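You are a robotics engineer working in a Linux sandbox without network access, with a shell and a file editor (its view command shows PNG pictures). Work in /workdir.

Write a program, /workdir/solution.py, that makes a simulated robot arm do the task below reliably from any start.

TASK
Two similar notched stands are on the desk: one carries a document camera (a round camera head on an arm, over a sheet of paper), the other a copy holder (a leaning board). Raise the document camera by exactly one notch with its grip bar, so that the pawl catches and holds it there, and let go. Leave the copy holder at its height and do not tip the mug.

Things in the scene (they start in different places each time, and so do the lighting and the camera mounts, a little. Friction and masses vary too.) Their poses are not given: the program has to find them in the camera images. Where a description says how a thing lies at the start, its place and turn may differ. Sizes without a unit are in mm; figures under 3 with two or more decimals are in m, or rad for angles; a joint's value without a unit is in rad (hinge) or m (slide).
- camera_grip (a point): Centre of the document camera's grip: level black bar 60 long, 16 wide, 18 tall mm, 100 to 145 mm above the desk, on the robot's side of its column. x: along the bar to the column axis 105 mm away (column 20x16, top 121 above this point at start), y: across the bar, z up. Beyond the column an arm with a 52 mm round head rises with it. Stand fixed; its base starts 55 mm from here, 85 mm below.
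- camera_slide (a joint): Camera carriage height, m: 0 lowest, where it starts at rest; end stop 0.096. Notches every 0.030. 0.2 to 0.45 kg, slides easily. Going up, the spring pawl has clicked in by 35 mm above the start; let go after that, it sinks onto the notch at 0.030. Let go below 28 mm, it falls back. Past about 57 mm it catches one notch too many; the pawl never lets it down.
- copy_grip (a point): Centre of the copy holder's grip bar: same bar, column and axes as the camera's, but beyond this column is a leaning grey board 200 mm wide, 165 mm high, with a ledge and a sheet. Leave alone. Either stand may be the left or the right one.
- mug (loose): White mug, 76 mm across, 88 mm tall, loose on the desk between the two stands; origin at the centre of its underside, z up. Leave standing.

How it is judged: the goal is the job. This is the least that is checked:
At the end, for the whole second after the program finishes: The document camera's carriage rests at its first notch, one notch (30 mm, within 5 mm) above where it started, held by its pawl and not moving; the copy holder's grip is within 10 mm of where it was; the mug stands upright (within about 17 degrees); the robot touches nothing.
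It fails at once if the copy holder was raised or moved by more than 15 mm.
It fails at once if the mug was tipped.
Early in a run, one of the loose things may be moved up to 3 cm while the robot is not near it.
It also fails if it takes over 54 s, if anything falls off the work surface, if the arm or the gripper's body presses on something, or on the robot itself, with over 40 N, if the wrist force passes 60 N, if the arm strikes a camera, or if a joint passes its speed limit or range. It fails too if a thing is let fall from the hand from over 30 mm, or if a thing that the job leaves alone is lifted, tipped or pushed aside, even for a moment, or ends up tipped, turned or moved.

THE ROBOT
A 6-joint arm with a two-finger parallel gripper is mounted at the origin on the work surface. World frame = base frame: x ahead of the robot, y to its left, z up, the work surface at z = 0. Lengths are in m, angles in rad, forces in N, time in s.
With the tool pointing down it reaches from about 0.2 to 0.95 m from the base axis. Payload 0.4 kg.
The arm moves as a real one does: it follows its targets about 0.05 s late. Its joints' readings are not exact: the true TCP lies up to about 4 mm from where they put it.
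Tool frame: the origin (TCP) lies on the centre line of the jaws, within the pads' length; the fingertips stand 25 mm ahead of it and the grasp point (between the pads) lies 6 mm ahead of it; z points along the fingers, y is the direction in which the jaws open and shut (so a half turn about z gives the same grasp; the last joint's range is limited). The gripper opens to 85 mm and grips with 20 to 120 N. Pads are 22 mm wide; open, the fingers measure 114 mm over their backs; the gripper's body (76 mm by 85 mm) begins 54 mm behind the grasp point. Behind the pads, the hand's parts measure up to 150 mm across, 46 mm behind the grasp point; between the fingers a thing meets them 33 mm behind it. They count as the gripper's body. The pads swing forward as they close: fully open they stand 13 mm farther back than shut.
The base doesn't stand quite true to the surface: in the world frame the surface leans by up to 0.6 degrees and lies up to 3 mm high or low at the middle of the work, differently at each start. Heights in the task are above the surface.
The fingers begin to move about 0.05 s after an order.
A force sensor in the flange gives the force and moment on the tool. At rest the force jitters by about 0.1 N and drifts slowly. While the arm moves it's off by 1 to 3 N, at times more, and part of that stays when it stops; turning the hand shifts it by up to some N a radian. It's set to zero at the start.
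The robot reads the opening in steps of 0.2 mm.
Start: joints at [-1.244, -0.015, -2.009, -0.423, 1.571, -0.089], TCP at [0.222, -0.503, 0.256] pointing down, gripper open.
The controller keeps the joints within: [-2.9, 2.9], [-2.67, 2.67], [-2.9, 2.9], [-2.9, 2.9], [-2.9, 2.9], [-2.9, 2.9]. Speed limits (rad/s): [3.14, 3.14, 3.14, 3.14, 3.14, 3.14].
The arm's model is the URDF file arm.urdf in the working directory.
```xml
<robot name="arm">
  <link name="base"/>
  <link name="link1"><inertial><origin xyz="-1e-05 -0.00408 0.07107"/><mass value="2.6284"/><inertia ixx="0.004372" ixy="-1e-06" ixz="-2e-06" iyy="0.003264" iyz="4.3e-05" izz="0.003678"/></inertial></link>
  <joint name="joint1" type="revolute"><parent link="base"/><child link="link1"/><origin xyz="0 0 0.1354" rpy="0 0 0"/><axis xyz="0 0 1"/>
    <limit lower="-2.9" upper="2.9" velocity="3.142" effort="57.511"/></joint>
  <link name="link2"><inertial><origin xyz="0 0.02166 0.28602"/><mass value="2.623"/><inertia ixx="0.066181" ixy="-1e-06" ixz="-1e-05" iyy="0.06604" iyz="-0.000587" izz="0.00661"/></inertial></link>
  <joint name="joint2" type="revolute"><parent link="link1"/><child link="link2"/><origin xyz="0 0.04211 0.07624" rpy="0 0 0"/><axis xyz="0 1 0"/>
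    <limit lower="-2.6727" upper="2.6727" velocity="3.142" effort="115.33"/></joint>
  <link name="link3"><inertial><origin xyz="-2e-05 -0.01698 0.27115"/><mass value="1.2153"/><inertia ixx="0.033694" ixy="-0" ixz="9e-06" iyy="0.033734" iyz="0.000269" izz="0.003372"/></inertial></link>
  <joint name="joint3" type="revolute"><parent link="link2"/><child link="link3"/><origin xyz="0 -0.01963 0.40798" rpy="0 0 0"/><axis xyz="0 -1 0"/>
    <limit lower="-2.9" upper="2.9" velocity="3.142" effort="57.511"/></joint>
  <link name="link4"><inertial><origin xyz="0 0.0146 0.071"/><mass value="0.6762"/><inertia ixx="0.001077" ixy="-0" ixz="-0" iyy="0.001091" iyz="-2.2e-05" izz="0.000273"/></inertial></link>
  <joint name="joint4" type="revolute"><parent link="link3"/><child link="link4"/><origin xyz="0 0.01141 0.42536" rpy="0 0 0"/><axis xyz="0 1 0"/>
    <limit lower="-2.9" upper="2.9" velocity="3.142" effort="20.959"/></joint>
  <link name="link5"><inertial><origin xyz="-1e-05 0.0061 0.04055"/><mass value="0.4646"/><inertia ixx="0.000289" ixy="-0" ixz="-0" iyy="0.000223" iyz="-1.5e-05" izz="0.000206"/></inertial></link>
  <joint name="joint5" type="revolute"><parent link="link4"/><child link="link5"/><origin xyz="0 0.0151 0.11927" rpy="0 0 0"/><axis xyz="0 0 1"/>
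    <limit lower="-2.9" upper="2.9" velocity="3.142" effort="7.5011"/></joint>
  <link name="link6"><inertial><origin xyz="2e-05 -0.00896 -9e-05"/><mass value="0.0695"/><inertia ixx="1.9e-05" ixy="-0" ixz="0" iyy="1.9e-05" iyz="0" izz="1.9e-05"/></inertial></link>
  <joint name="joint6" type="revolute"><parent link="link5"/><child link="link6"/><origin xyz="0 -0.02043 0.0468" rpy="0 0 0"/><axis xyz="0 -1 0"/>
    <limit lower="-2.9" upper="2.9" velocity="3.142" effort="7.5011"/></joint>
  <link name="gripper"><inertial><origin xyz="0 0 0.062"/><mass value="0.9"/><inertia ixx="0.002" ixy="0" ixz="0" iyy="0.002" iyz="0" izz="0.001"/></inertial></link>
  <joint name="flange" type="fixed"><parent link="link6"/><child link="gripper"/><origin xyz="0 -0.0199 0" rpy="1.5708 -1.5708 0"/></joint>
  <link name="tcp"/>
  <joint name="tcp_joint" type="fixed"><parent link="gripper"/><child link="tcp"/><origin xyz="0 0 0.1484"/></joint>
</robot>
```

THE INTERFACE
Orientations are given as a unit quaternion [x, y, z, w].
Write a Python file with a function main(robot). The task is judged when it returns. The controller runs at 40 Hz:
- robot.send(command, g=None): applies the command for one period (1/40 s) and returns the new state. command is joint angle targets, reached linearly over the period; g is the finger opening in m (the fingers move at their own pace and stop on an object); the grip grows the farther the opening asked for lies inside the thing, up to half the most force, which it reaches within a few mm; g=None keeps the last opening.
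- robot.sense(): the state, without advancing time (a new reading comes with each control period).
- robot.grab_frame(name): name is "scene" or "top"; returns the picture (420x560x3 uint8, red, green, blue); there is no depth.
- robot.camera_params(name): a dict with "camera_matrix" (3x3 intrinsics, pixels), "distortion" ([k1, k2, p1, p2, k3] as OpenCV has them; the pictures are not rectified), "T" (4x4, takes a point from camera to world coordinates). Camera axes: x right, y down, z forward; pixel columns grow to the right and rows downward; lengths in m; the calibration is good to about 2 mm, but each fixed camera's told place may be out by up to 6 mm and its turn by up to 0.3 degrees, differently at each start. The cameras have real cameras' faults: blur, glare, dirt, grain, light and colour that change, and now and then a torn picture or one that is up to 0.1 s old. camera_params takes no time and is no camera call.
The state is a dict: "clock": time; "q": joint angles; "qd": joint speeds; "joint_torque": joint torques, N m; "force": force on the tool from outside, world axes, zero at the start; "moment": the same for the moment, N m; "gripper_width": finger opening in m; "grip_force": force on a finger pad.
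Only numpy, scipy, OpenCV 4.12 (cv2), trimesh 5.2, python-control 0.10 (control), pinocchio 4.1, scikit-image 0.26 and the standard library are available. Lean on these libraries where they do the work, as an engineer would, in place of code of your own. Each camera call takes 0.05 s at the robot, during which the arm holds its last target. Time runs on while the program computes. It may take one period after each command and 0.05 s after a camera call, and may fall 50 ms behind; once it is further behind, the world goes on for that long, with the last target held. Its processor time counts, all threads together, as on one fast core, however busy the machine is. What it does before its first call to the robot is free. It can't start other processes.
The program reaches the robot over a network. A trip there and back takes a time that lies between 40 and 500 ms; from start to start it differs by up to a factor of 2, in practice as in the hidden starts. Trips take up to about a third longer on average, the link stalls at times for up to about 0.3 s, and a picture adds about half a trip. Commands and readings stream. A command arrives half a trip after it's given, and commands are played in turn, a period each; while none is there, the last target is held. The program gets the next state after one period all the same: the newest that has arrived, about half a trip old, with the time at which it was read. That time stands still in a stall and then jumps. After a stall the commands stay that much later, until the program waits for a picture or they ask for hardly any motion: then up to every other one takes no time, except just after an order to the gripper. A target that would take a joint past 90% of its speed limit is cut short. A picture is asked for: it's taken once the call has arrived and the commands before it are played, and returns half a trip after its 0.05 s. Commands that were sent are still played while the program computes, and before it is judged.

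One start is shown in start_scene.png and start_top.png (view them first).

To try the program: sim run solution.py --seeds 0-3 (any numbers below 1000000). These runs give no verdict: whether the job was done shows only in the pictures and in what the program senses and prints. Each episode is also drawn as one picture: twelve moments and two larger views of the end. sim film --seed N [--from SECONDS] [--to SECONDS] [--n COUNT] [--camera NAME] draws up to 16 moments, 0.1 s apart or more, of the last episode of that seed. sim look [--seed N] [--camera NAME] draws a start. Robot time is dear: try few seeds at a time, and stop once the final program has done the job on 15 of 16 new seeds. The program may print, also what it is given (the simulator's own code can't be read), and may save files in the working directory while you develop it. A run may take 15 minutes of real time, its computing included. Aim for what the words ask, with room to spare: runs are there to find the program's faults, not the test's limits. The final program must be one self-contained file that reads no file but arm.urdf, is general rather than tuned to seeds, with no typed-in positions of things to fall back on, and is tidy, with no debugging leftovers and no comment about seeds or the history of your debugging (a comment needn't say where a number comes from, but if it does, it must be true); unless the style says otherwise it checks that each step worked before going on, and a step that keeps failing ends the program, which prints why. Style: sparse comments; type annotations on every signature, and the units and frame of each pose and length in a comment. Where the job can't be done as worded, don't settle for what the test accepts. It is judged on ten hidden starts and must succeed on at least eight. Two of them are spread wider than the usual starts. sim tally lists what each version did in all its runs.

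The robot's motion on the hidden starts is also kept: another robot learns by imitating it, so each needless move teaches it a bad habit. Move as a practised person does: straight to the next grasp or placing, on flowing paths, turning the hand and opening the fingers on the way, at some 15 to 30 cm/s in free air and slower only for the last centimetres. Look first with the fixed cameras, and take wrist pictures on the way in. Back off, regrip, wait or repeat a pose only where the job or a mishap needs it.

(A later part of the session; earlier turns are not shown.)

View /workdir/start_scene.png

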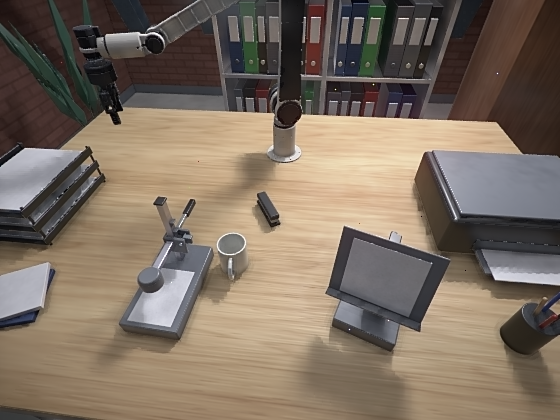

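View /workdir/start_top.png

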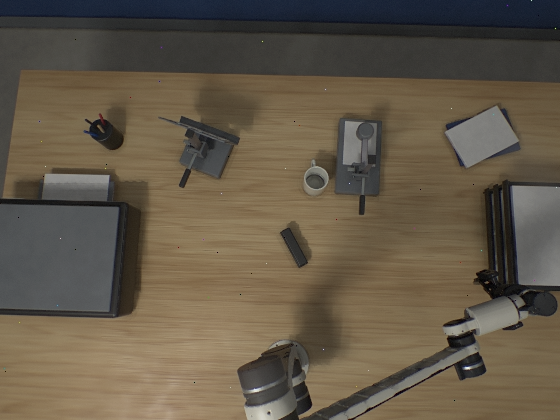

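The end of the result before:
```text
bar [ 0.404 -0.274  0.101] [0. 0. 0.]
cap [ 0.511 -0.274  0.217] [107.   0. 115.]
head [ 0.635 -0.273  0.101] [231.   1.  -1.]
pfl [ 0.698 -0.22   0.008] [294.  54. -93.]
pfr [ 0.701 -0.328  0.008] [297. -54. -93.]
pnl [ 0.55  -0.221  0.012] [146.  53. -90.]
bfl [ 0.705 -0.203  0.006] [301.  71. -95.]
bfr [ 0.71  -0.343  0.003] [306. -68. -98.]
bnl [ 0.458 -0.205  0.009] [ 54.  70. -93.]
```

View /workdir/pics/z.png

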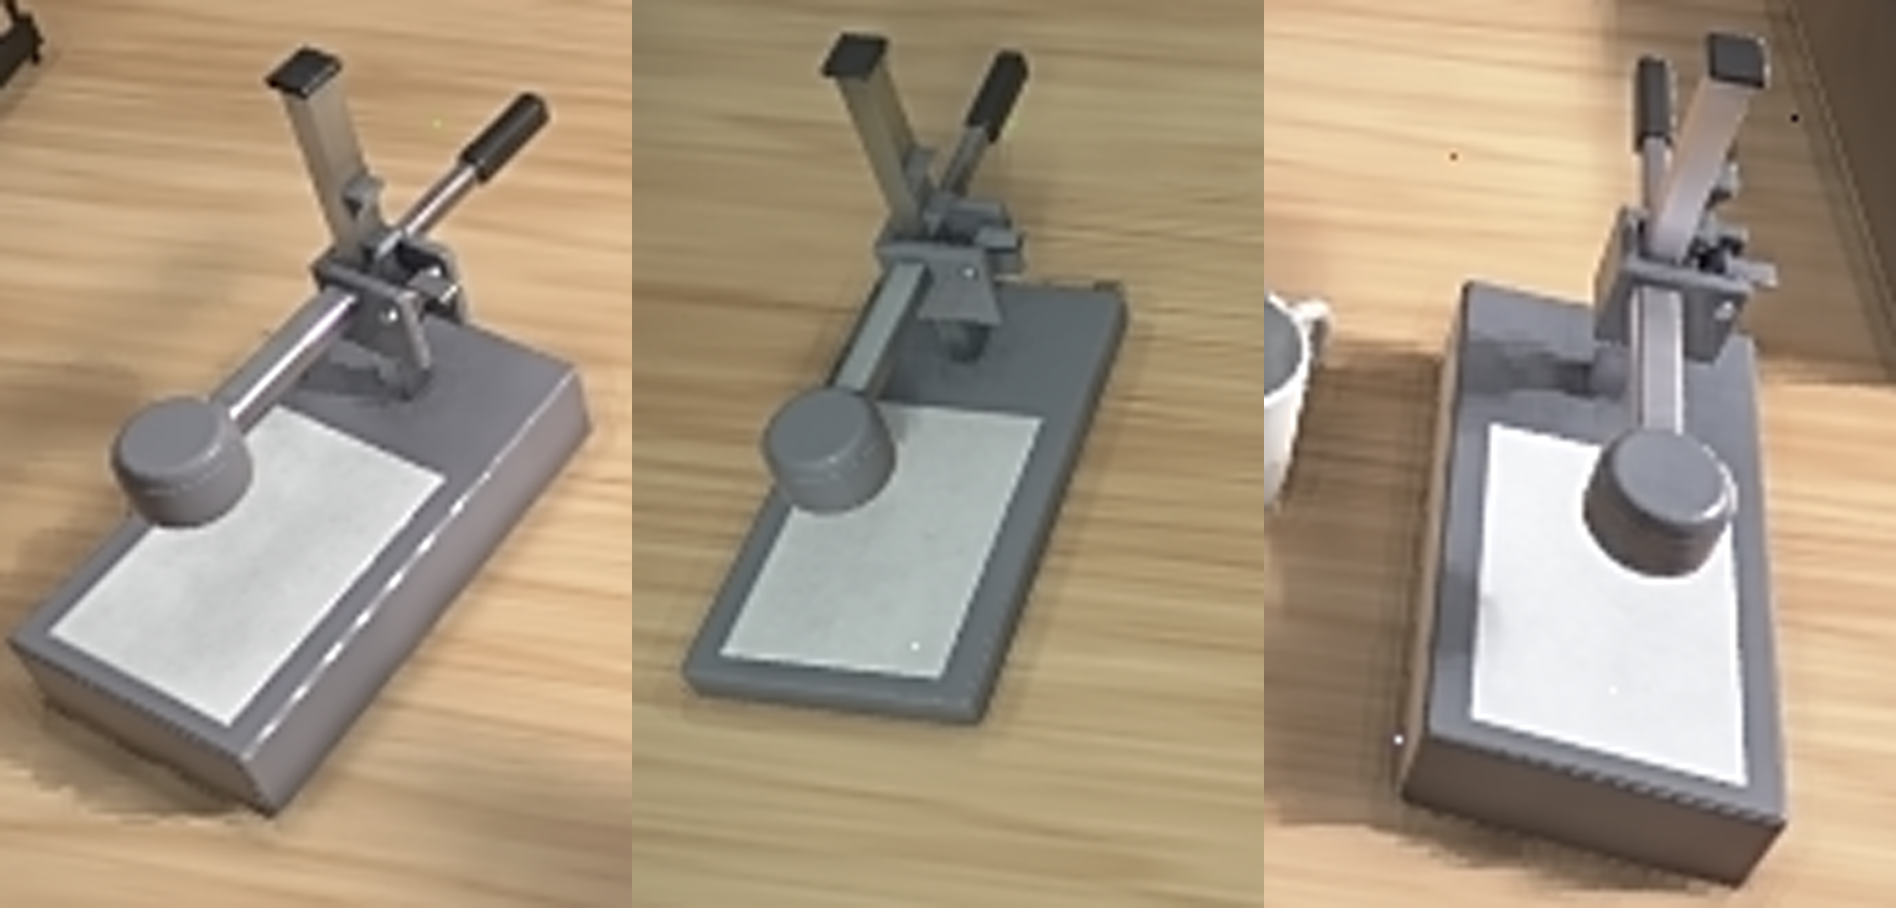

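```bash
cd /workdir; cat > vision.py <<'E'
from dataclasses import dataclass
from typing import Any

import cv2
import numpy as np
from scipy.ndimage import map_coordinates
from scipy.optimize import least_squares
from scipy.spatial.transform import Rotation

cv2.setNumThreads(1)

# Document camera, m, in the grip frame (x to the column, z up), as low and high corners.
BAR = np.array([[-0.030, -0.008, -0.009], [0.030, 0.008, 0.009]])
BASE = np.array([[0.055, -0.070, -0.100], [0.305, 0.070, -0.085]])
SHEET = np.array([[0.147, -0.054, -0.085], [0.297, 0.054, -0.0845]])
HEAD = np.array([[0.204, -0.026, -0.025], [0.256, 0.026, 0.008]])
CAP = np.array([[0.093, -0.012, 0.120], [0.117, 0.012, 0.125]])
COLUMN = np.array([[0.095, -0.010, -0.085], [0.115, 0.010, 0.121]])
CARRIAGE = np.array([[0.080, -0.020, -0.055], [0.130, 0.045, 0.012]])
BOOM = np.array([[0.030, -0.009, -0.012], [0.210, 0.009, 0.008]])
GRIP_HEIGHTS = (0.100, 0.145)  # m above the desk


class Failure(Exception):
    """A step did not work; the message says why."""


@dataclass
class View:
    params: dict[str, Any]
    image: np.ndarray  # log RGB

    def project(self, points: np.ndarray) -> np.ndarray:
        """World points (m) to pixels."""
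        T, K = self.params["T"], self.params["camera_matrix"]
        k1, k2, p1, p2, k3 = self.params["distortion"]
        local = (points - T[:3, 3]) @ T[:3, :3]
        x, y = local[..., 0] / local[..., 2], local[..., 1] / local[..., 2]
        r2 = x * x + y * y
        radial = 1 + r2 * (k1 + r2 * (k2 + r2 * k3))
        u = x * radial + 2 * p1 * x * y + p2 * (r2 + 2 * x * x)
        v = y * radial + 2 * p2 * x * y + p1 * (r2 + 2 * y * y)
        return np.stack([K[0, 0] * u + K[0, 2], K[1, 1] * v + K[1, 2]], -1)


def make_view(params: dict[str, Any], frames: list[np.ndarray]) -> View:
    image = np.median(frames, axis=0).astype(np.float32)
    return View(params, np.log(cv2.GaussianBlur(image, (0, 0), 0.6) + 12))


def to_world(pose: np.ndarray, points: np.ndarray) -> np.ndarray:
    """Grip-frame points (m) to world; pose is the grip's world x, y, z (m) and yaw (rad)."""
    c, s = np.cos(pose[3]), np.sin(pose[3])
    return points @ np.array([[c, s, 0], [-s, c, 0], [0, 0, 1]]) + pose[:3]


def corners(box: np.ndarray) -> np.ndarray:
    return np.array([[x, y, z] for x in box[:, 0] for y in box[:, 1] for z in box[:, 2]])


def stand_parts(height: float, lift: float) -> dict[str, np.ndarray]:
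    """Convex parts' vertices (m, grip frame at the lowest notch), from back to front."""
    base = corners(BASE)
    base[::2, 2] = -height
    turn = np.linspace(0, 2 * np.pi, 20, endpoint=False)
    centre, radius = HEAD.mean(0), np.ptp(HEAD[:, 1]) / 2
    head = np.array([[centre[0] + radius * np.cos(a), radius * np.sin(a), z]
                     for a in turn for z in HEAD[:, 2]])
    up = np.array([0, 0, lift])
    return {"base": base, "sheet": corners(SHEET), "bar": corners(BAR) + up,
            "boom": corners(BOOM) + up, "carriage": corners(CARRIAGE) + up, "head": head + up,
            "column": corners(COLUMN), "cap": corners(CAP)}


@dataclass
class Outline:
    points: np.ndarray  # m, grip frame
    normals: np.ndarray  # unit vectors in the picture, from the dark side to the bright
    parts: np.ndarray


def outline(view: View, pose: np.ndarray, height: float, lift: float = 0.0) -> Outline:
    """Samples of the stand's visible silhouettes."""
    points, normals, names = [], [], []
    covered = np.zeros(view.image.shape[:2], np.uint8)
    for name, vertices in reversed(stand_parts(height, lift).items()):
        pixels = view.project(to_world(pose, vertices))
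        hull = cv2.convexHull(pixels.astype(np.float32), returnPoints=False)[:, 0]
        if name in ("base", "sheet", "bar", "head", "cap"):
            ring = np.append(hull, hull[0])
            sides = np.diff(pixels[ring], axis=0)
            arc = np.append(0, np.cumsum(np.linalg.norm(sides, axis=1)))
            at = np.arange(0.5, arc[-1], 3.0 if name == "base" else 1.5)
            side = np.searchsorted(arc, at) - 1
            spots = np.stack([np.interp(at, arc, c) for c in vertices[ring].T], 1)
            outward = sides[side][:, ::-1] * [1, -1] / np.diff(arc)[side, None]
            u, v = np.rint(view.project(to_world(pose, spots))).astype(int).T
            seen = (u > 3) & (v > 3) & (u < covered.shape[1] - 4) & (v < covered.shape[0] - 4)
            seen[seen] = covered[v[seen], u[seen]] == 0
            points.append(spots[seen])
            normals.append(outward[seen] * (-1 if name == "sheet" else 1))
            names += [name] * int(seen.sum())
        if name != "sheet":
            cv2.fillConvexPoly(covered, np.rint(pixels[hull]).astype(np.int32), 1)
    return Outline(np.vstack(points), np.vstack(normals), np.array(names))


def find_edges(view: View, pixels: np.ndarray, normals: np.ndarray,
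               reach: float) -> tuple[np.ndarray, np.ndarray]:
    """Offset (pixels) and strength (0..1) of the best dark-to-bright edge along each normal."""
    steps = np.arange(-reach - 0.75, reach + 0.8, 0.25)
    spots = pixels[:, None] + steps[:, None] * normals[:, None]
    profile = map_coordinates(view.image[..., 0], [spots[..., 1], spots[..., 0]], order=1, mode="nearest")
    profile = np.exp(profile)
    rise = (profile[:, 6:] - profile[:, :-6]) / profile.mean(1, keepdims=True)
    offsets = steps[3:-3]
    best = np.argmax(rise * np.exp(-0.5 * (offsets / reach) ** 2), axis=1)
    return offsets[best], np.clip(rise[np.arange(len(best)), best] / 0.2, 0, 1)


def find_candidates(top: View, count: int) -> list[np.ndarray]:
    """Rough grip poses (world m, rad): a pale sheet on a grey base, with wood around it."""
    cell, half = 0.005, 36  # m, cells
    height = float(np.mean(GRIP_HEIGHTS))
    xs, ys = np.arange(0.15, 1.05, cell), np.arange(-0.75, 0.75, cell)
    grid = np.stack(np.meshgrid(xs, ys, [height + BASE[1, 2]], indexing="ij"), -1)[:, :, 0]
    flat = cv2.remap(top.image, top.project(grid).astype(np.float32), None, cv2.INTER_LINEAR,
                     borderMode=cv2.BORDER_REPLICATE)
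    brightness, warmth = flat.mean(2), flat[..., 0] - flat[..., 2]
    a, b = np.mgrid[-half:half + 1, -half:half + 1] * cell
    middle = BASE[:, 0].mean()
    yaws = np.radians(np.arange(-80, 81, 5))
    scores = []
    for yaw in yaws:
        x = a * np.cos(yaw) + b * np.sin(yaw) + middle
        y = np.abs(b * np.cos(yaw) - a * np.sin(yaw))
        base, sheet, around = ((x > box[0, 0] - m) & (x < box[1, 0] + m) & (y < box[1, 1] + m)
                               for box, m in ((BASE, 0), (SHEET, 0), (BASE, 0.025)))
        pale = sheet / sheet.sum() - (base & ~sheet) / (base & ~sheet).sum()
        grey = (around & ~base) / (around & ~base).sum() - base / base.sum()
        scores.append(np.maximum(cv2.filter2D(brightness, -1, pale), 0)
                      * np.maximum(cv2.filter2D(warmth, -1, grey), 0))
    best, turn = np.max(scores, 0), np.argmax(scores, 0)
    found = []
    for _ in range(count):
        i, j = np.unravel_index(np.argmax(best), best.shape)
        yaw = yaws[turn[i, j]]
        found.append(np.array([xs[i] - middle * np.cos(yaw), ys[j] - middle * np.sin(yaw), height, yaw]))
        cv2.circle(best, (int(j), int(i)), 16, -1, -1)
    return found


@dataclass
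class Fit:
    pose: np.ndarray  # grip's world x, y, z (m) and yaw (rad)
    desk: float  # world z of the desk under the stand, m
    shifts: np.ndarray  # per view, world m: where the camera's error makes the stand appear
    score: float = 0.0

    def seen_pose(self, index: int) -> np.ndarray:
        return self.pose + np.append(self.shifts[index], 0)


def refine(views: list[View], fit: Fit, reaches: tuple[float, ...]) -> Fit:
    """Pull the model's outlines onto the edges in both pictures."""
    prior = np.array([0.003] + [0.004] * 6)  # m: desk height and camera errors

    def unpack(x: np.ndarray) -> Fit:
        return Fit(x[:4], x[4], x[5:].reshape(2, 3))

    def pixels(fit: Fit, index: int, line: Outline, on_desk: np.ndarray) -> np.ndarray:
        points = line.points.copy()
        points[on_desk, 2] = fit.desk - fit.pose[2]
        return views[index].project(to_world(fit.seen_pose(index), points))

    for reach in reaches:
        height, matches = fit.pose[2] - fit.desk, []
        for i, view in enumerate(views):
            line = outline(view, fit.seen_pose(i), height)
            on_desk = line.points[:, 2] < 1e-4 - height
            here = pixels(fit, i, line, on_desk)
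            offset, strength = find_edges(view, here, line.normals, reach)
            matches.append((line, on_desk, here + offset[:, None] * line.normals, strength))

        def residuals(x: np.ndarray) -> np.ndarray:
            rows = [x[4:] / prior]
            for i, (line, on_desk, target, strength) in enumerate(matches):
                miss = np.sum((pixels(unpack(x), i, line, on_desk) - target) * line.normals, 1)
                scale = 0.35 * reach
                rows.append(0.5 * strength * scale * np.arcsinh(miss / scale) if reach > 2.5 else
                            0.5 * strength * scale * np.sign(miss) * np.sqrt(np.log1p((miss / scale) ** 2)))
            return np.concatenate(rows)

        start = np.concatenate([fit.pose, [fit.desk], fit.shifts.ravel()])
        fit = unpack(least_squares(residuals, start, x_scale=0.01, max_nfev=4).x)
    fit.score = float(np.mean([support(view, fit.seen_pose(i), fit.pose[2] - fit.desk) for i, view in enumerate(views)]))
    return fit


def support(view: View, pose: np.ndarray, height: float, lift: float = 0.0) -> float:
    """How much of the outline lies on edges, 0..1."""
    line = outline(view, pose, height, lift)
    if not len(line.points):
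        return 0.0
    offset, strength = find_edges(view, view.project(to_world(pose, line.points)), line.normals, 2.0)
    return float(np.mean(strength * (np.abs(offset) <= 1.0)))
E
cat > tv.py <<'E'
import pickle,glob,time,sys
from vision import *
import vision
def load(): return [pickle.load(open(f,'rb')) for f in sorted(glob.glob('data/*.pkl'))]
def draw(d,views,f,n=1):
    t=[]
    for i,nm in enumerate(('top','scene')):
        l=outline(views[i],f.seen_pose(i),f.pose[2]-f.desk);px=views[i].project(to_world(f.seen_pose(i),l.points))
        c=(px.min(0)+px.max(0))/2;h=60 if i==0 else 85;k=230/h
        M=np.array([[k,0,180-k*c[0]],[0,k,230-k*c[1]]])
        im=cv2.warpAffine(d[nm][0][...,::-1],M,(360,460),flags=cv2.INTER_CUBIC)
        for p in px@M[:,:2].T+M[:,2]: cv2.circle(im,tuple(np.rint(p).astype(int)),1,(0,0,255),-1)
        t.append(im)
    return np.hstack(t)
if __name__=='__main__':
  T=[];F=[]
  for d in load():
    t0=time.process_time()
    views=[make_view(d['p_'+n],d[n][:1]) for n in ('top','scene')]
    C=find_candidates(views[0],3);t1=time.process_time();fs=[]
    for c in C:
        for z in (.107,.122,.138):
            p=c.copy();p[2]=z
            fs.append(refine(views,Fit(p,0.,np.zeros((2,3))),(6,4,3,2,1.5)))
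    f=max(fs,key=lambda f:f.score);F.append(f)
    print(f.pose.round(4),round(f.desk,4),(f.shifts*1e3).round(1).ravel(),[round(g.score,2) for g in fs],round(t1-t0,2),round(time.process_time()-t1,2))
    T.append(draw(d,views,f))
  pickle.dump(F,open('fits.pk','wb'))
  cv2.imwrite('pics/fit.png',np.vstack([np.hstack(T[i:i+2]) for i in range(0,8,2)]))
E
OMP_NUM_THREADS=1 python3 tv.py
```

View /workdir/pics/fit.png

```text
[ 0.4832  0.1603  0.1326 -0.0423] -0.0009 [ 6.6 -0.8  1.6 -6.6  0.8 -3.3] [0.65, 0.71, 0.83, 0.33, 0.34, 0.31, 0.16, 0.18, 0.17] 0.13 0.35
[ 0.4038 -0.2744  0.1023  0.0065] -0.0036 [-2.4  3.6 -3.3  2.4 -3.6 -3.2] [0.91, 0.91, 0.9, 0.28, 0.27, 0.32, 0.26, 0.27, 0.27] 0.12 0.35
[ 0.4316  0.2908  0.1064 -0.2766] -0.0015 [ 3.4 -0.5 -0.3 -3.4  0.5 -2.4] [0.81, 0.81, 0.81, 0.3, 0.29, 0.32, 0.19, 0.16, 0.19] 0.12 0.34
[ 0.4254 -0.2259  0.1348 -0.3082] -0.0027 [ 0.9 -1.6 -0.1 -0.9  1.6 -4.8] [0.8, 0.8, 0.8, 0.27, 0.31, 0.29, 0.16, 0.17, 0.18] 0.12 0.36
[ 0.4523 -0.2453  0.122  -0.1709] -0.0031 [-1.3  1.8 -2.2  1.3 -1.8 -3.3] [0.82, 0.82, 0.82, 0.28, 0.28, 0.3, 0.31, 0.32, 0.33] 0.12 0.35
[ 0.4239  0.3243  0.1389 -0.1326] -0.0007 [ 5.1 -1.8 -0.5 -5.1  1.8 -0.7] [0.66, 0.73, 0.78, 0.22, 0.22, 0.29, 0.13, 0.13, 0.15] 0.12 0.36
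[ 0.523   0.2362  0.1079 -0.0975] -0.0001 [ 4.7 -0.   1.  -4.7  0.  -1.2] [0.87, 0.87, 0.87, 0.3, 0.39, 0.35, 0.19, 0.18, 0.18] 0.12 0.36
[ 0.3394 -0.2571  0.1341 -0.3996] -0.0019 [ 2.8 -0.7 -0.5 -2.8  0.7 -2.9] [0.82, 0.81, 0.81, 0.3, 0.31, 0.28, 0.16, 0.15, 0.16] 0.12 0.35
```

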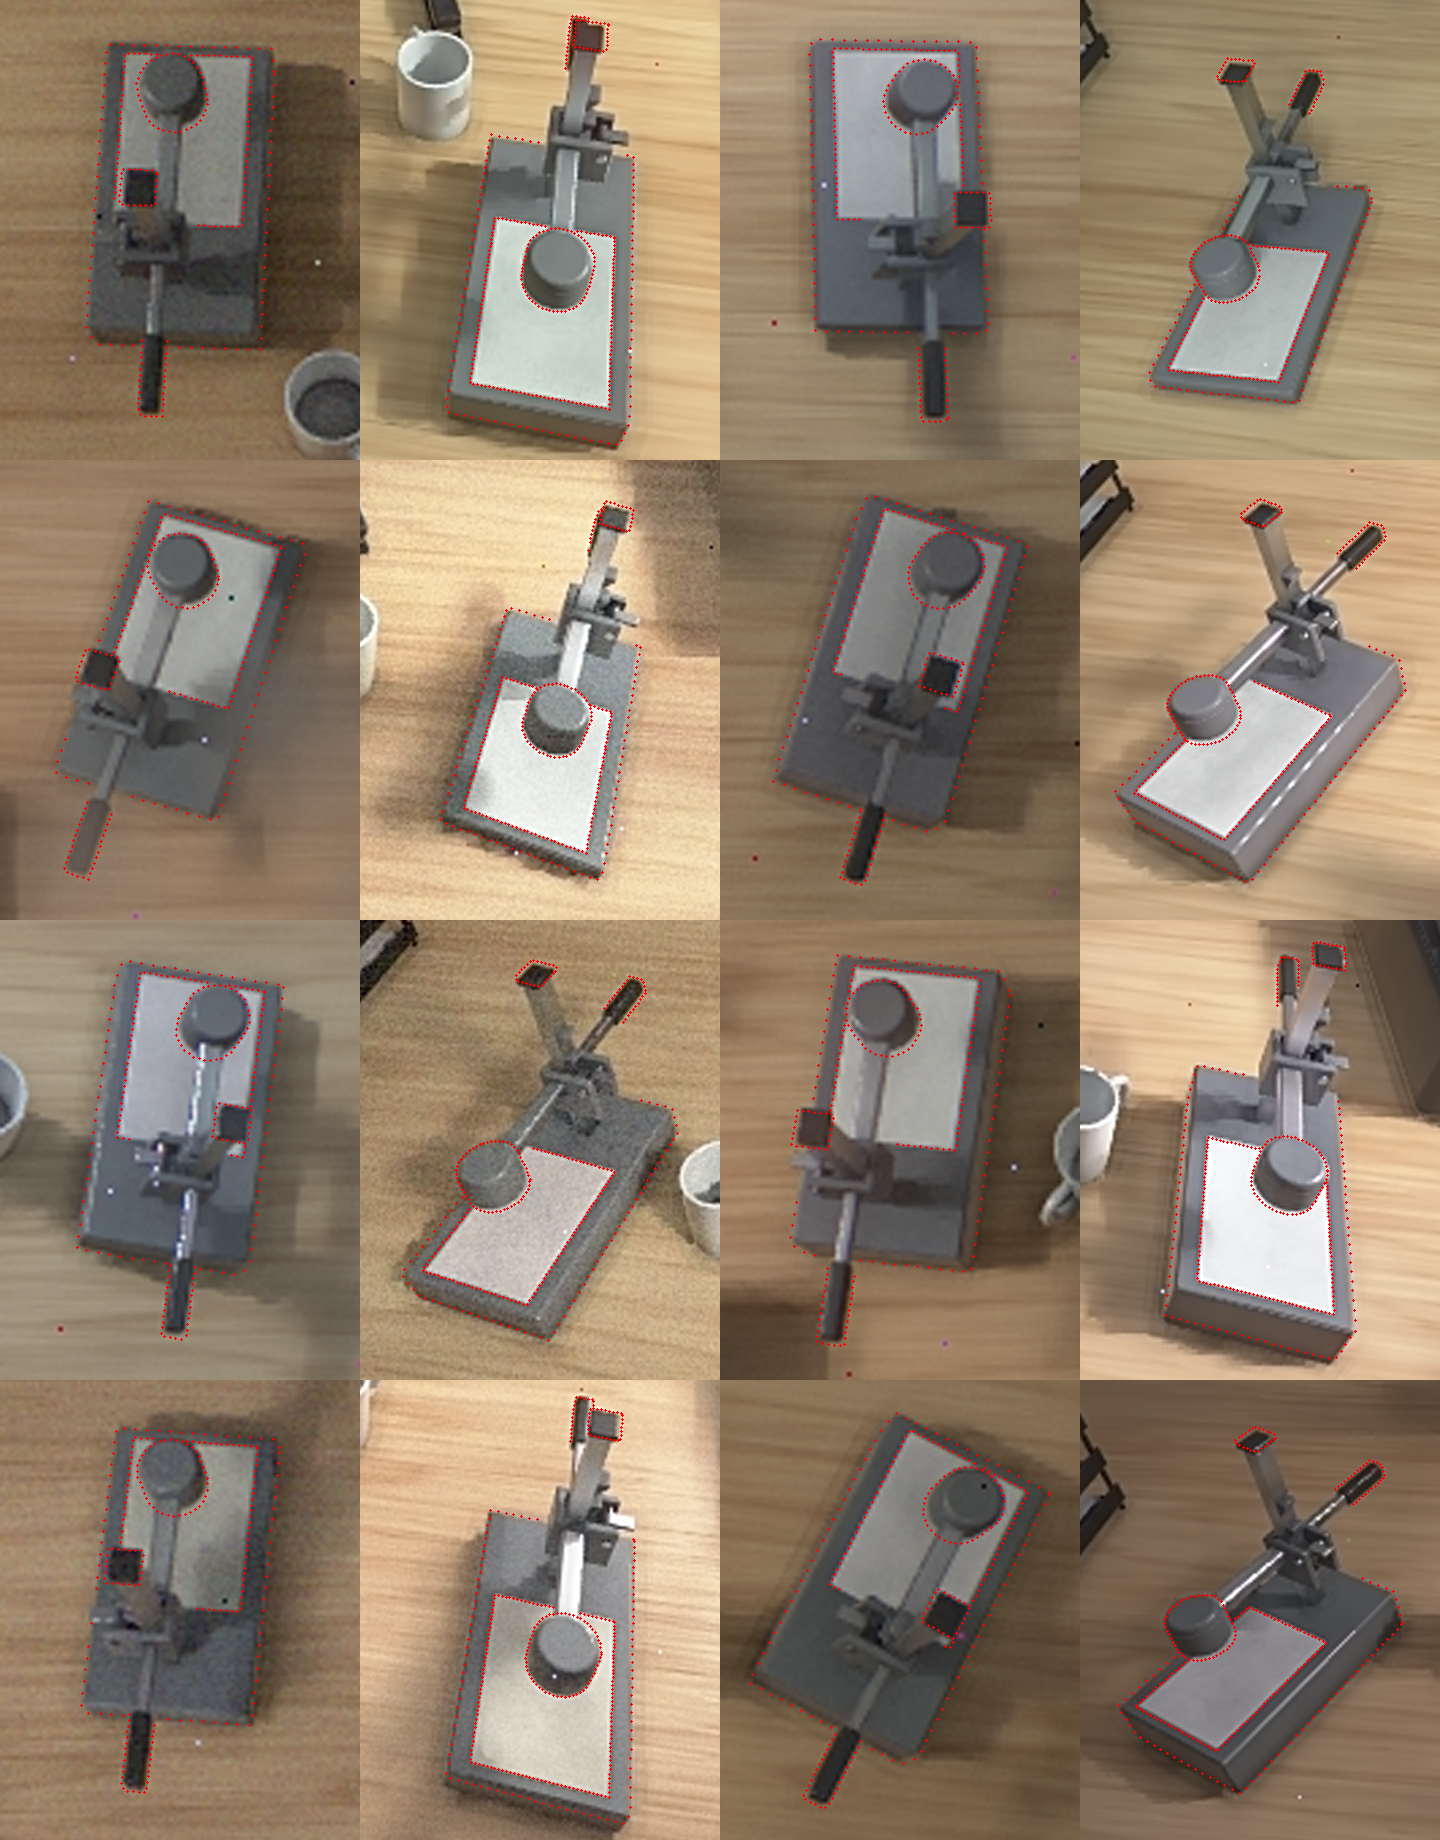

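```bash
cd /workdir; cat > dims.py <<'E'
from tv import *
D=load();F=pickle.load(open('fits.pk','rb'))
V=[[make_view(d['p_'+n],d[n]) for n in ('top','scene')] for d in D]
def setd(p):
    p=p/1e3
    BASE[1,0]=p[0];BASE[:,1]=[-p[1],p[1]];SHEET[:,0]=p[2:4];SHEET[:,1]=[-p[4],p[4]]
    HEAD[:,0]=[p[5]-p[6],p[5]+p[6]];HEAD[:,1]=[-p[6],p[6]];HEAD[:,2]=p[7:9];CAP[:,0]=[.105-p[9],.105+p[9]];CAP[:,1]=[-p[10],p[10]];CAP[:,2]=p[11:13]
p=np.array([305,70,147,297,54,230,26,-25,8,12,12,120,125.])
def cost():
    c=0
    for v,f in zip(V,F):
        for i in range(2):
            l=outline(v[i],f.seen_pose(i),f.pose[2]-f.desk);o,s=find_edges(v[i],v[i].project(to_world(f.seen_pose(i),l.points)),l.normals,2.)
            for n in set(l.parts):
                m=l.parts==n
                if n!='bar': c+=np.sum(s[m]*np.log1p((o[m]/.7)**2))/(s[m].sum()+1)
    return c
for it in range(7):
    setd(p);F=[refine(v,f,(2,1.5,1.5)) for v,f in zip(V,F)]
    for k in range(len(p)):
        ds=np.array([-2,-1,0,1,2.]);cs=[]
        for dd in ds:
            q=p.copy();q[k]+=dd;setd(q);cs.append(cost())
        a=np.polyfit(ds,cs,2);p[k]+=np.clip(-a[1]/2/a[0],-2,2) if a[0]>0 else ds[np.argmin(cs)]
    print(p.round(1),np.mean([f.score for f in F]).round(3))
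for f in F: print(f.pose.round(4),round(f.desk,4),(f.shifts*1e3).round(1).ravel(),f.score)
E
OMP_NUM_THREADS=1 python3 dims.py
```

```text
[306.   69.8 146.9 295.8  52.8 230.4  24.7 -23.    9.9  12.1  10.  118.
 123. ] 0.826
[306.3  69.6 146.5 295.1  52.6 230.9  24.5 -21.    9.8  12.3  10.1 116.
 121. ] 0.872
[306.1  69.4 146.3 294.7  52.5 231.   24.6 -20.4   9.5  12.2  10.2 115.8
 120.8] 0.878
[305.8  69.3 146.2 294.4  52.5 230.9  24.8 -20.    9.1  12.2  10.2 115.7
 120.7] 0.878
[305.6  69.2 146.1 294.2  52.5 230.8  24.9 -19.8   8.9  12.1  10.2 115.6
 120.7] 0.88
[305.4  69.2 146.  294.1  52.4 230.6  25.  -19.7   8.7  12.1  10.2 115.5
 120.7] 0.881
[305.2  69.1 145.8 293.9  52.4 230.5  25.  -19.6   8.5  12.1  10.2 115.4
 120.7] 0.881
[ 0.4858  0.1596  0.1383 -0.042 ] -0.0005 [ 3.7 -0.8  0.6 -3.7  0.8 -1.5] 0.8921642899513245
[ 0.4056 -0.2731  0.1044  0.0078] -0.0024 [-4.1  3.  -2.5  4.1 -3.  -1.8] 0.9553015232086182
[ 0.4341  0.2899  0.1073 -0.2765] 0.0006 [ 1.5 -0.1  0.2 -1.5  0.1  0.9] 0.8393102288246155
[ 0.427  -0.225   0.137  -0.3059] -0.0014 [-0.5 -2.5  0.8  0.5  2.5 -3.3] 0.8654906153678894
[ 0.4541 -0.2447  0.1234 -0.1666] -0.0017 [-2.8  0.9 -1.6  2.8 -0.9 -1.3] 0.8623901903629303
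[ 0.4272  0.3221  0.1453 -0.1327] -0.0002 [ 1.3 -0.9 -1.3 -1.3  0.9  1. ] 0.83439502120018
[ 0.5256  0.234   0.1191 -0.0966] -0.0011 [ 0.1  0.3 -0.7 -0.1 -0.3 -1.2] 0.9046655893325806
[ 0.3409 -0.2566  0.1361 -0.3963] -0.0009 [ 1.4 -1.3  0.5 -1.4  1.3 -2.1] 0.8931308388710022
```

```bash
cd /workdir; python3 - <<'E'
s=open('vision.py').read()
s=s.replace("[[0.055, -0.070, -0.100], [0.305, 0.070, -0.085]]","[[0.055, -0.0695, -0.100], [0.305, 0.0695, -0.085]]")
s=s.replace("[[0.147, -0.054, -0.085], [0.297, 0.054, -0.0845]]","[[0.146, -0.0525, -0.085], [0.294, 0.0525, -0.0845]]")
s=s.replace("[[0.204, -0.026, -0.025], [0.256, 0.026, 0.008]]","[[0.205, -0.025, -0.020], [0.255, 0.025, 0.008]]")
s=s.replace("[[0.093, -0.012, 0.120], [0.117, 0.012, 0.125]]","[[0.093, -0.010, 0.116], [0.117, 0.010, 0.121]]")
s=s.replace("[[0.095, -0.010, -0.085], [0.115, 0.010, 0.121]]","[[0.095, -0.008, -0.085], [0.115, 0.008, 0.116]]")
open('vision.py','w').write(s)
E
OMP_NUM_THREADS=1 python3 tv.py
cat > motion.py <<'E'


def look(robot: Any, name: str, frames: int = 1) -> View:
    return make_view(robot.camera_params(name), [robot.grab_frame(name) for _ in range(frames)])


def fit_stand(views: list[View]) -> Fit:
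    fits = []
    for rough in find_candidates(views[0], 3):
        for height in np.linspace(*GRIP_HEIGHTS, 4):
            start = Fit(np.array([*rough[:2], height, rough[3]]), 0.0, np.zeros((2, 3)))
            fits.append(refine(views, start, (6, 4, 3, 2, 1.5)))
        if max(fit.score for fit in fits) > GOOD_FIT:
            break
    return max(fits, key=lambda fit: fit.score)


def locate_stand(robot: Any) -> Fit:
    for frames in (1, 3, 3):
        fit = fit_stand([look(robot, "top", frames), look(robot, "scene", frames)])
        if fit.score > GOOD_FIT:
            return fit
    if fit.score < USABLE_FIT:
        raise Failure(f"document camera not found (outline match {fit.score:.2f})")
    return fit


def measure_lift(robot: Any, fit: Fit, frames: int) -> float:
    """Carriage height (m) above its start, from the head and bar in the scene picture."""
    view = look(robot, "scene", frames)
    lifts = np.arange(-0.006, 0.070, 0.001)
    scores = np.array([support(view, fit.seen_pose(1), fit.pose[2] - fit.desk, lift, ("head",)) for lift in lifts])
    return float(np.mean(lifts[scores > 0.9 * scores.max()])) if scores.max() > 0.35 else np.nan


class Arm:
    """Streams tool-down poses: the TCP's world x, y, z (m) and the yaw (rad) of the tool's x axis."""

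    def __init__(self, robot: Any, model: pin.Model) -> None:
        self.robot, self.model, self.data = robot, model, model.createData()
        self.tcp = model.getFrameId("tcp")
        self.state = robot.sense()
        self.q = np.array(self.state["q"])
        self.pose = self.measured_pose()
        self.opening = float(self.state["gripper_width"])

    def measured_pose(self) -> np.ndarray:
        pin.framesForwardKinematics(self.model, self.data, np.asarray(self.state["q"]))
        frame = self.data.oMf[self.tcp]
        return np.append(frame.translation, np.arctan2(frame.rotation[1, 0], frame.rotation[0, 0]))

    def solve(self, pose: np.ndarray) -> np.ndarray:
        goal = pin.SE3(pin.rpy.rpyToMatrix(np.pi, 0.0, pose[3]), pose[:3].copy())
        q = self.q.copy()
        for _ in range(20):
            pin.framesForwardKinematics(self.model, self.data, q)
            error = pin.log(self.data.oMf[self.tcp].actInv(goal)).vector
            if np.linalg.norm(error) < 1e-6:
                break
            q += np.linalg.solve(pin.computeFrameJacobian(self.model, self.data, q, self.tcp), error)
        if np.linalg.norm(error) > 1e-4 or np.any(np.abs(q) > self.model.upperPositionLimit - 0.03):
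            raise Failure(f"pose {pose.round(3)} is out of reach")
        return q

    def step(self, pose: np.ndarray, opening: float) -> None:
        self.q, self.pose = self.solve(pose), pose.copy()
        self.state = self.robot.send(self.q, None if opening == self.opening else opening)
        self.opening = opening

    def move(self, controls: list[np.ndarray], speed: float, opening: float | None = None) -> None:
        """Follow the Bezier curve from here through the control poses; speed is the peak, m/s."""
        curve = BPoly(np.array([self.pose, *controls])[:, None], [0, 1])(np.linspace(0, 1, 200))
        arc = np.append(0, np.cumsum(np.linalg.norm(np.diff(curve, axis=0) * [1, 1, 1, 0.15], axis=1)))
        ramp = min(0.7, 0.25 + 1.5 * speed)  # s
        duration = max(arc[-1] / speed + ramp, 2 * ramp)
        t = np.arange(DT / 2, duration, DT)
        rate = np.sin(np.pi / 2 * np.clip(np.minimum(t, duration - t) / ramp, 0, 1)) ** 2
        first, last = self.opening, self.opening if opening is None else opening
        for share in np.cumsum(rate) / rate.sum():
            pose = np.array([np.interp(share * arc[-1], arc, c) for c in curve.T])
            self.step(pose, first + (last - first) * min(1.0, 1.5 * share))
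E
cat > exp_main.py <<'E'

def main(robot):
    import pickle,time
    log=[]
    send=robot.send
    arm = Arm(robot, MODEL)
    st=arm.step
    def step(p,o):
        st(p,o); log.append((p.copy(),o,arm.measured_pose(),dict(arm.state)))
    arm.step=step
    fit=locate_stand(robot); print(fit, arm.pose, robot.sense()['clock'])
    g=fit.pose+[0,0,.006,0]
    g[3]+=np.pi*np.round((arm.pose[3]-g[3])/np.pi)
    side=np.array([-np.sin(g[3]),np.cos(g[3]),0,0])
    g+=side*0.005
    up=np.array([0,0,1,0.])
    a=arm.pose.copy();a[2]=.33;b=g.copy();b[2]=.33
    arm.move([a+(b-a)*.15,b,b,g+up*.08,g+up*.03],.28,.046)
    arm.move([g],.05)
    for i in range(20): arm.step(g,.046)
    f0=arm.state['force'];w=.046
    while w>.012 and abs((arm.state['force']-f0)@side[:3])<22:
        w-=.006*DT;arm.step(g,w)
    for i in range(20): arm.step(g,w)
    arm.move([g],.05,.046) if 0 else None
    for i in range(20): arm.step(g,.046)
    arm.move([g+up*.07],.15)
    print(measure_lift(robot,fit,1))
    pickle.dump((log,side,g),open(f'/workdir/log_{time.time():.2f}.pk','wb'))
E
python3 - <<'E'
s=open('vision.py').read()
s=s.replace("from scipy.spatial.transform import Rotation\n","").replace("import numpy as np\n","import numpy as np\nimport pinocchio as pin\nfrom scipy.interpolate import BPoly\n")
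s=s.replace("GRIP_HEIGHTS = (0.100, 0.145)  # m above the desk\n","GRIP_HEIGHTS = (0.100, 0.145)  # m above the desk\nGOOD_FIT, USABLE_FIT = 0.68, 0.52\nDT=1/40\nMODEL=pin.buildModelFromUrdf('arm.urdf')\n")
s=s.replace("height: float, lift: float = 0.0) -> float:","height: float, lift: float = 0.0,\n            parts: tuple[str, ...] = EDGED) -> float:").replace("height: float, lift: float = 0.0) -> Outline:","height: float, lift: float = 0.0,\n            parts: tuple[str, ...] = EDGED) -> Outline:")
s=s.replace('if name in ("base", "sheet", "bar", "head", "cap"):','if name in parts:').replace("line = outline(view, pose, height, lift)","line = outline(view, pose, height, lift, parts)")
s=s.replace("GRIP_HEIGHTS = (",'EDGED = ("base", "sheet", "bar", "head", "cap")\nGRIP_HEIGHTS = (',1)
open('vision.py','w').write(s)
E
cat vision.py motion.py exp_main.py > exp.py; sim run exp.py --seeds 0-1
```

```text
[ 0.4859  0.1596  0.1385 -0.042 ] -0.0007 [ 3.7 -0.8  0.6 -3.7  0.8 -1.8] [0.75, 0.89, 0.89, 0.35, 0.34, 0.3, 0.15, 0.18, 0.18] 0.13 0.35
[ 0.4058 -0.2733  0.1041  0.0075] -0.0026 [-3.9  3.  -2.6  3.9 -3.  -1.9] [0.95, 0.95, 0.95, 0.29, 0.29, 0.31, 0.26, 0.28, 0.12] 0.12 0.35
[ 0.4341  0.2897  0.1079 -0.2759] 0.0004 [ 1.5 -0.1  0.2 -1.5  0.1  0.4] [0.84, 0.84, 0.84, 0.31, 0.29, 0.37, 0.2, 0.16, 0.19] 0.13 0.36
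[ 0.427  -0.2251  0.1368 -0.3062] -0.0014 [-0.3 -2.4  1.   0.3  2.4 -3.5] [0.85, 0.85, 0.85, 0.27, 0.26, 0.3, 0.18, 0.13, 0.19] 0.13 0.38
[ 0.4543 -0.2451  0.1232 -0.166 ] -0.0017 [-2.6  1.1 -1.6  2.6 -1.1 -1.4] [0.87, 0.87, 0.87, 0.27, 0.27, 0.31, 0.33, 0.31, 0.32] 0.14 0.39
[ 0.4272  0.3218  0.1455 -0.1314] -0.0004 [ 1.5 -1.  -1.2 -1.5  1.   0.6] [0.65, 0.69, 0.85, 0.21, 0.23, 0.29, 0.13, 0.16, 0.17] 0.14 0.42
[ 0.5257  0.234   0.1189 -0.0964] -0.0011 [ 0.2  0.2 -0.7 -0.2 -0.2 -1.4] [0.91, 0.91, 0.91, 0.35, 0.36, 0.39, 0.2, 0.19, 0.18] 0.14 0.4
[ 0.341  -0.2567  0.136  -0.3966] -0.0009 [ 1.5 -1.3  0.5 -1.5  1.3 -2.1] [0.88, 0.88, 0.88, 0.27, 0.3, 0.27, 0.19, 0.12, 0.21] 0.14 0.38
seed 0: ran (15.74 s, 0.32 s of it while the program computed)
  peaks (forces smoothed over 0.04 s; joint_speed as a share of its limit): {'wrist_N': 13.68, 'joint_speed': 0.26}
  printed:
    Fit(pose=array([ 0.43413627,  0.28967285,  0.10814995, -0.27597653]), desk=np.float64(0.0002713149363927964), shifts=array([[ 0.00137942, -0.00011713,  0.00017279],
           [-0.00137955,  0.00011701,  0.00030955]]), score=0.8381405770778656) [ 0.22270561 -0.50075698  0.25370664 -1.15356197] 0.8833
    -0.0025
seed 1: ran (13.88 s, 0.32 s of it while the program computed)
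  peaks (forces smoothed over 0.04 s; joint_speed as a share of its limit): {'wrist_N': 16.59, 'joint_speed': 0.25}
  printed:
    Fit(pose=array([ 0.40574819, -0.27335949,  0.10403165,  0.00782001]), desk=np.float64(-0.00254928650463071), shifts=array([[-0.00389243,  0.00304334, -0.0026274 ],
           [ 0.00389233, -0.00304321, -0.00190475]]), score=0.9507004022598267) [ 0.22045508 -0.50167923  0.25369908 -1.15671351] 0.775
    0.0005000000000000002
seed 0 drawn, picture: /workdir/pics/film_10_0.png
seed 1 drawn, picture: /workdir/pics/film_10_1.png
2 run
```

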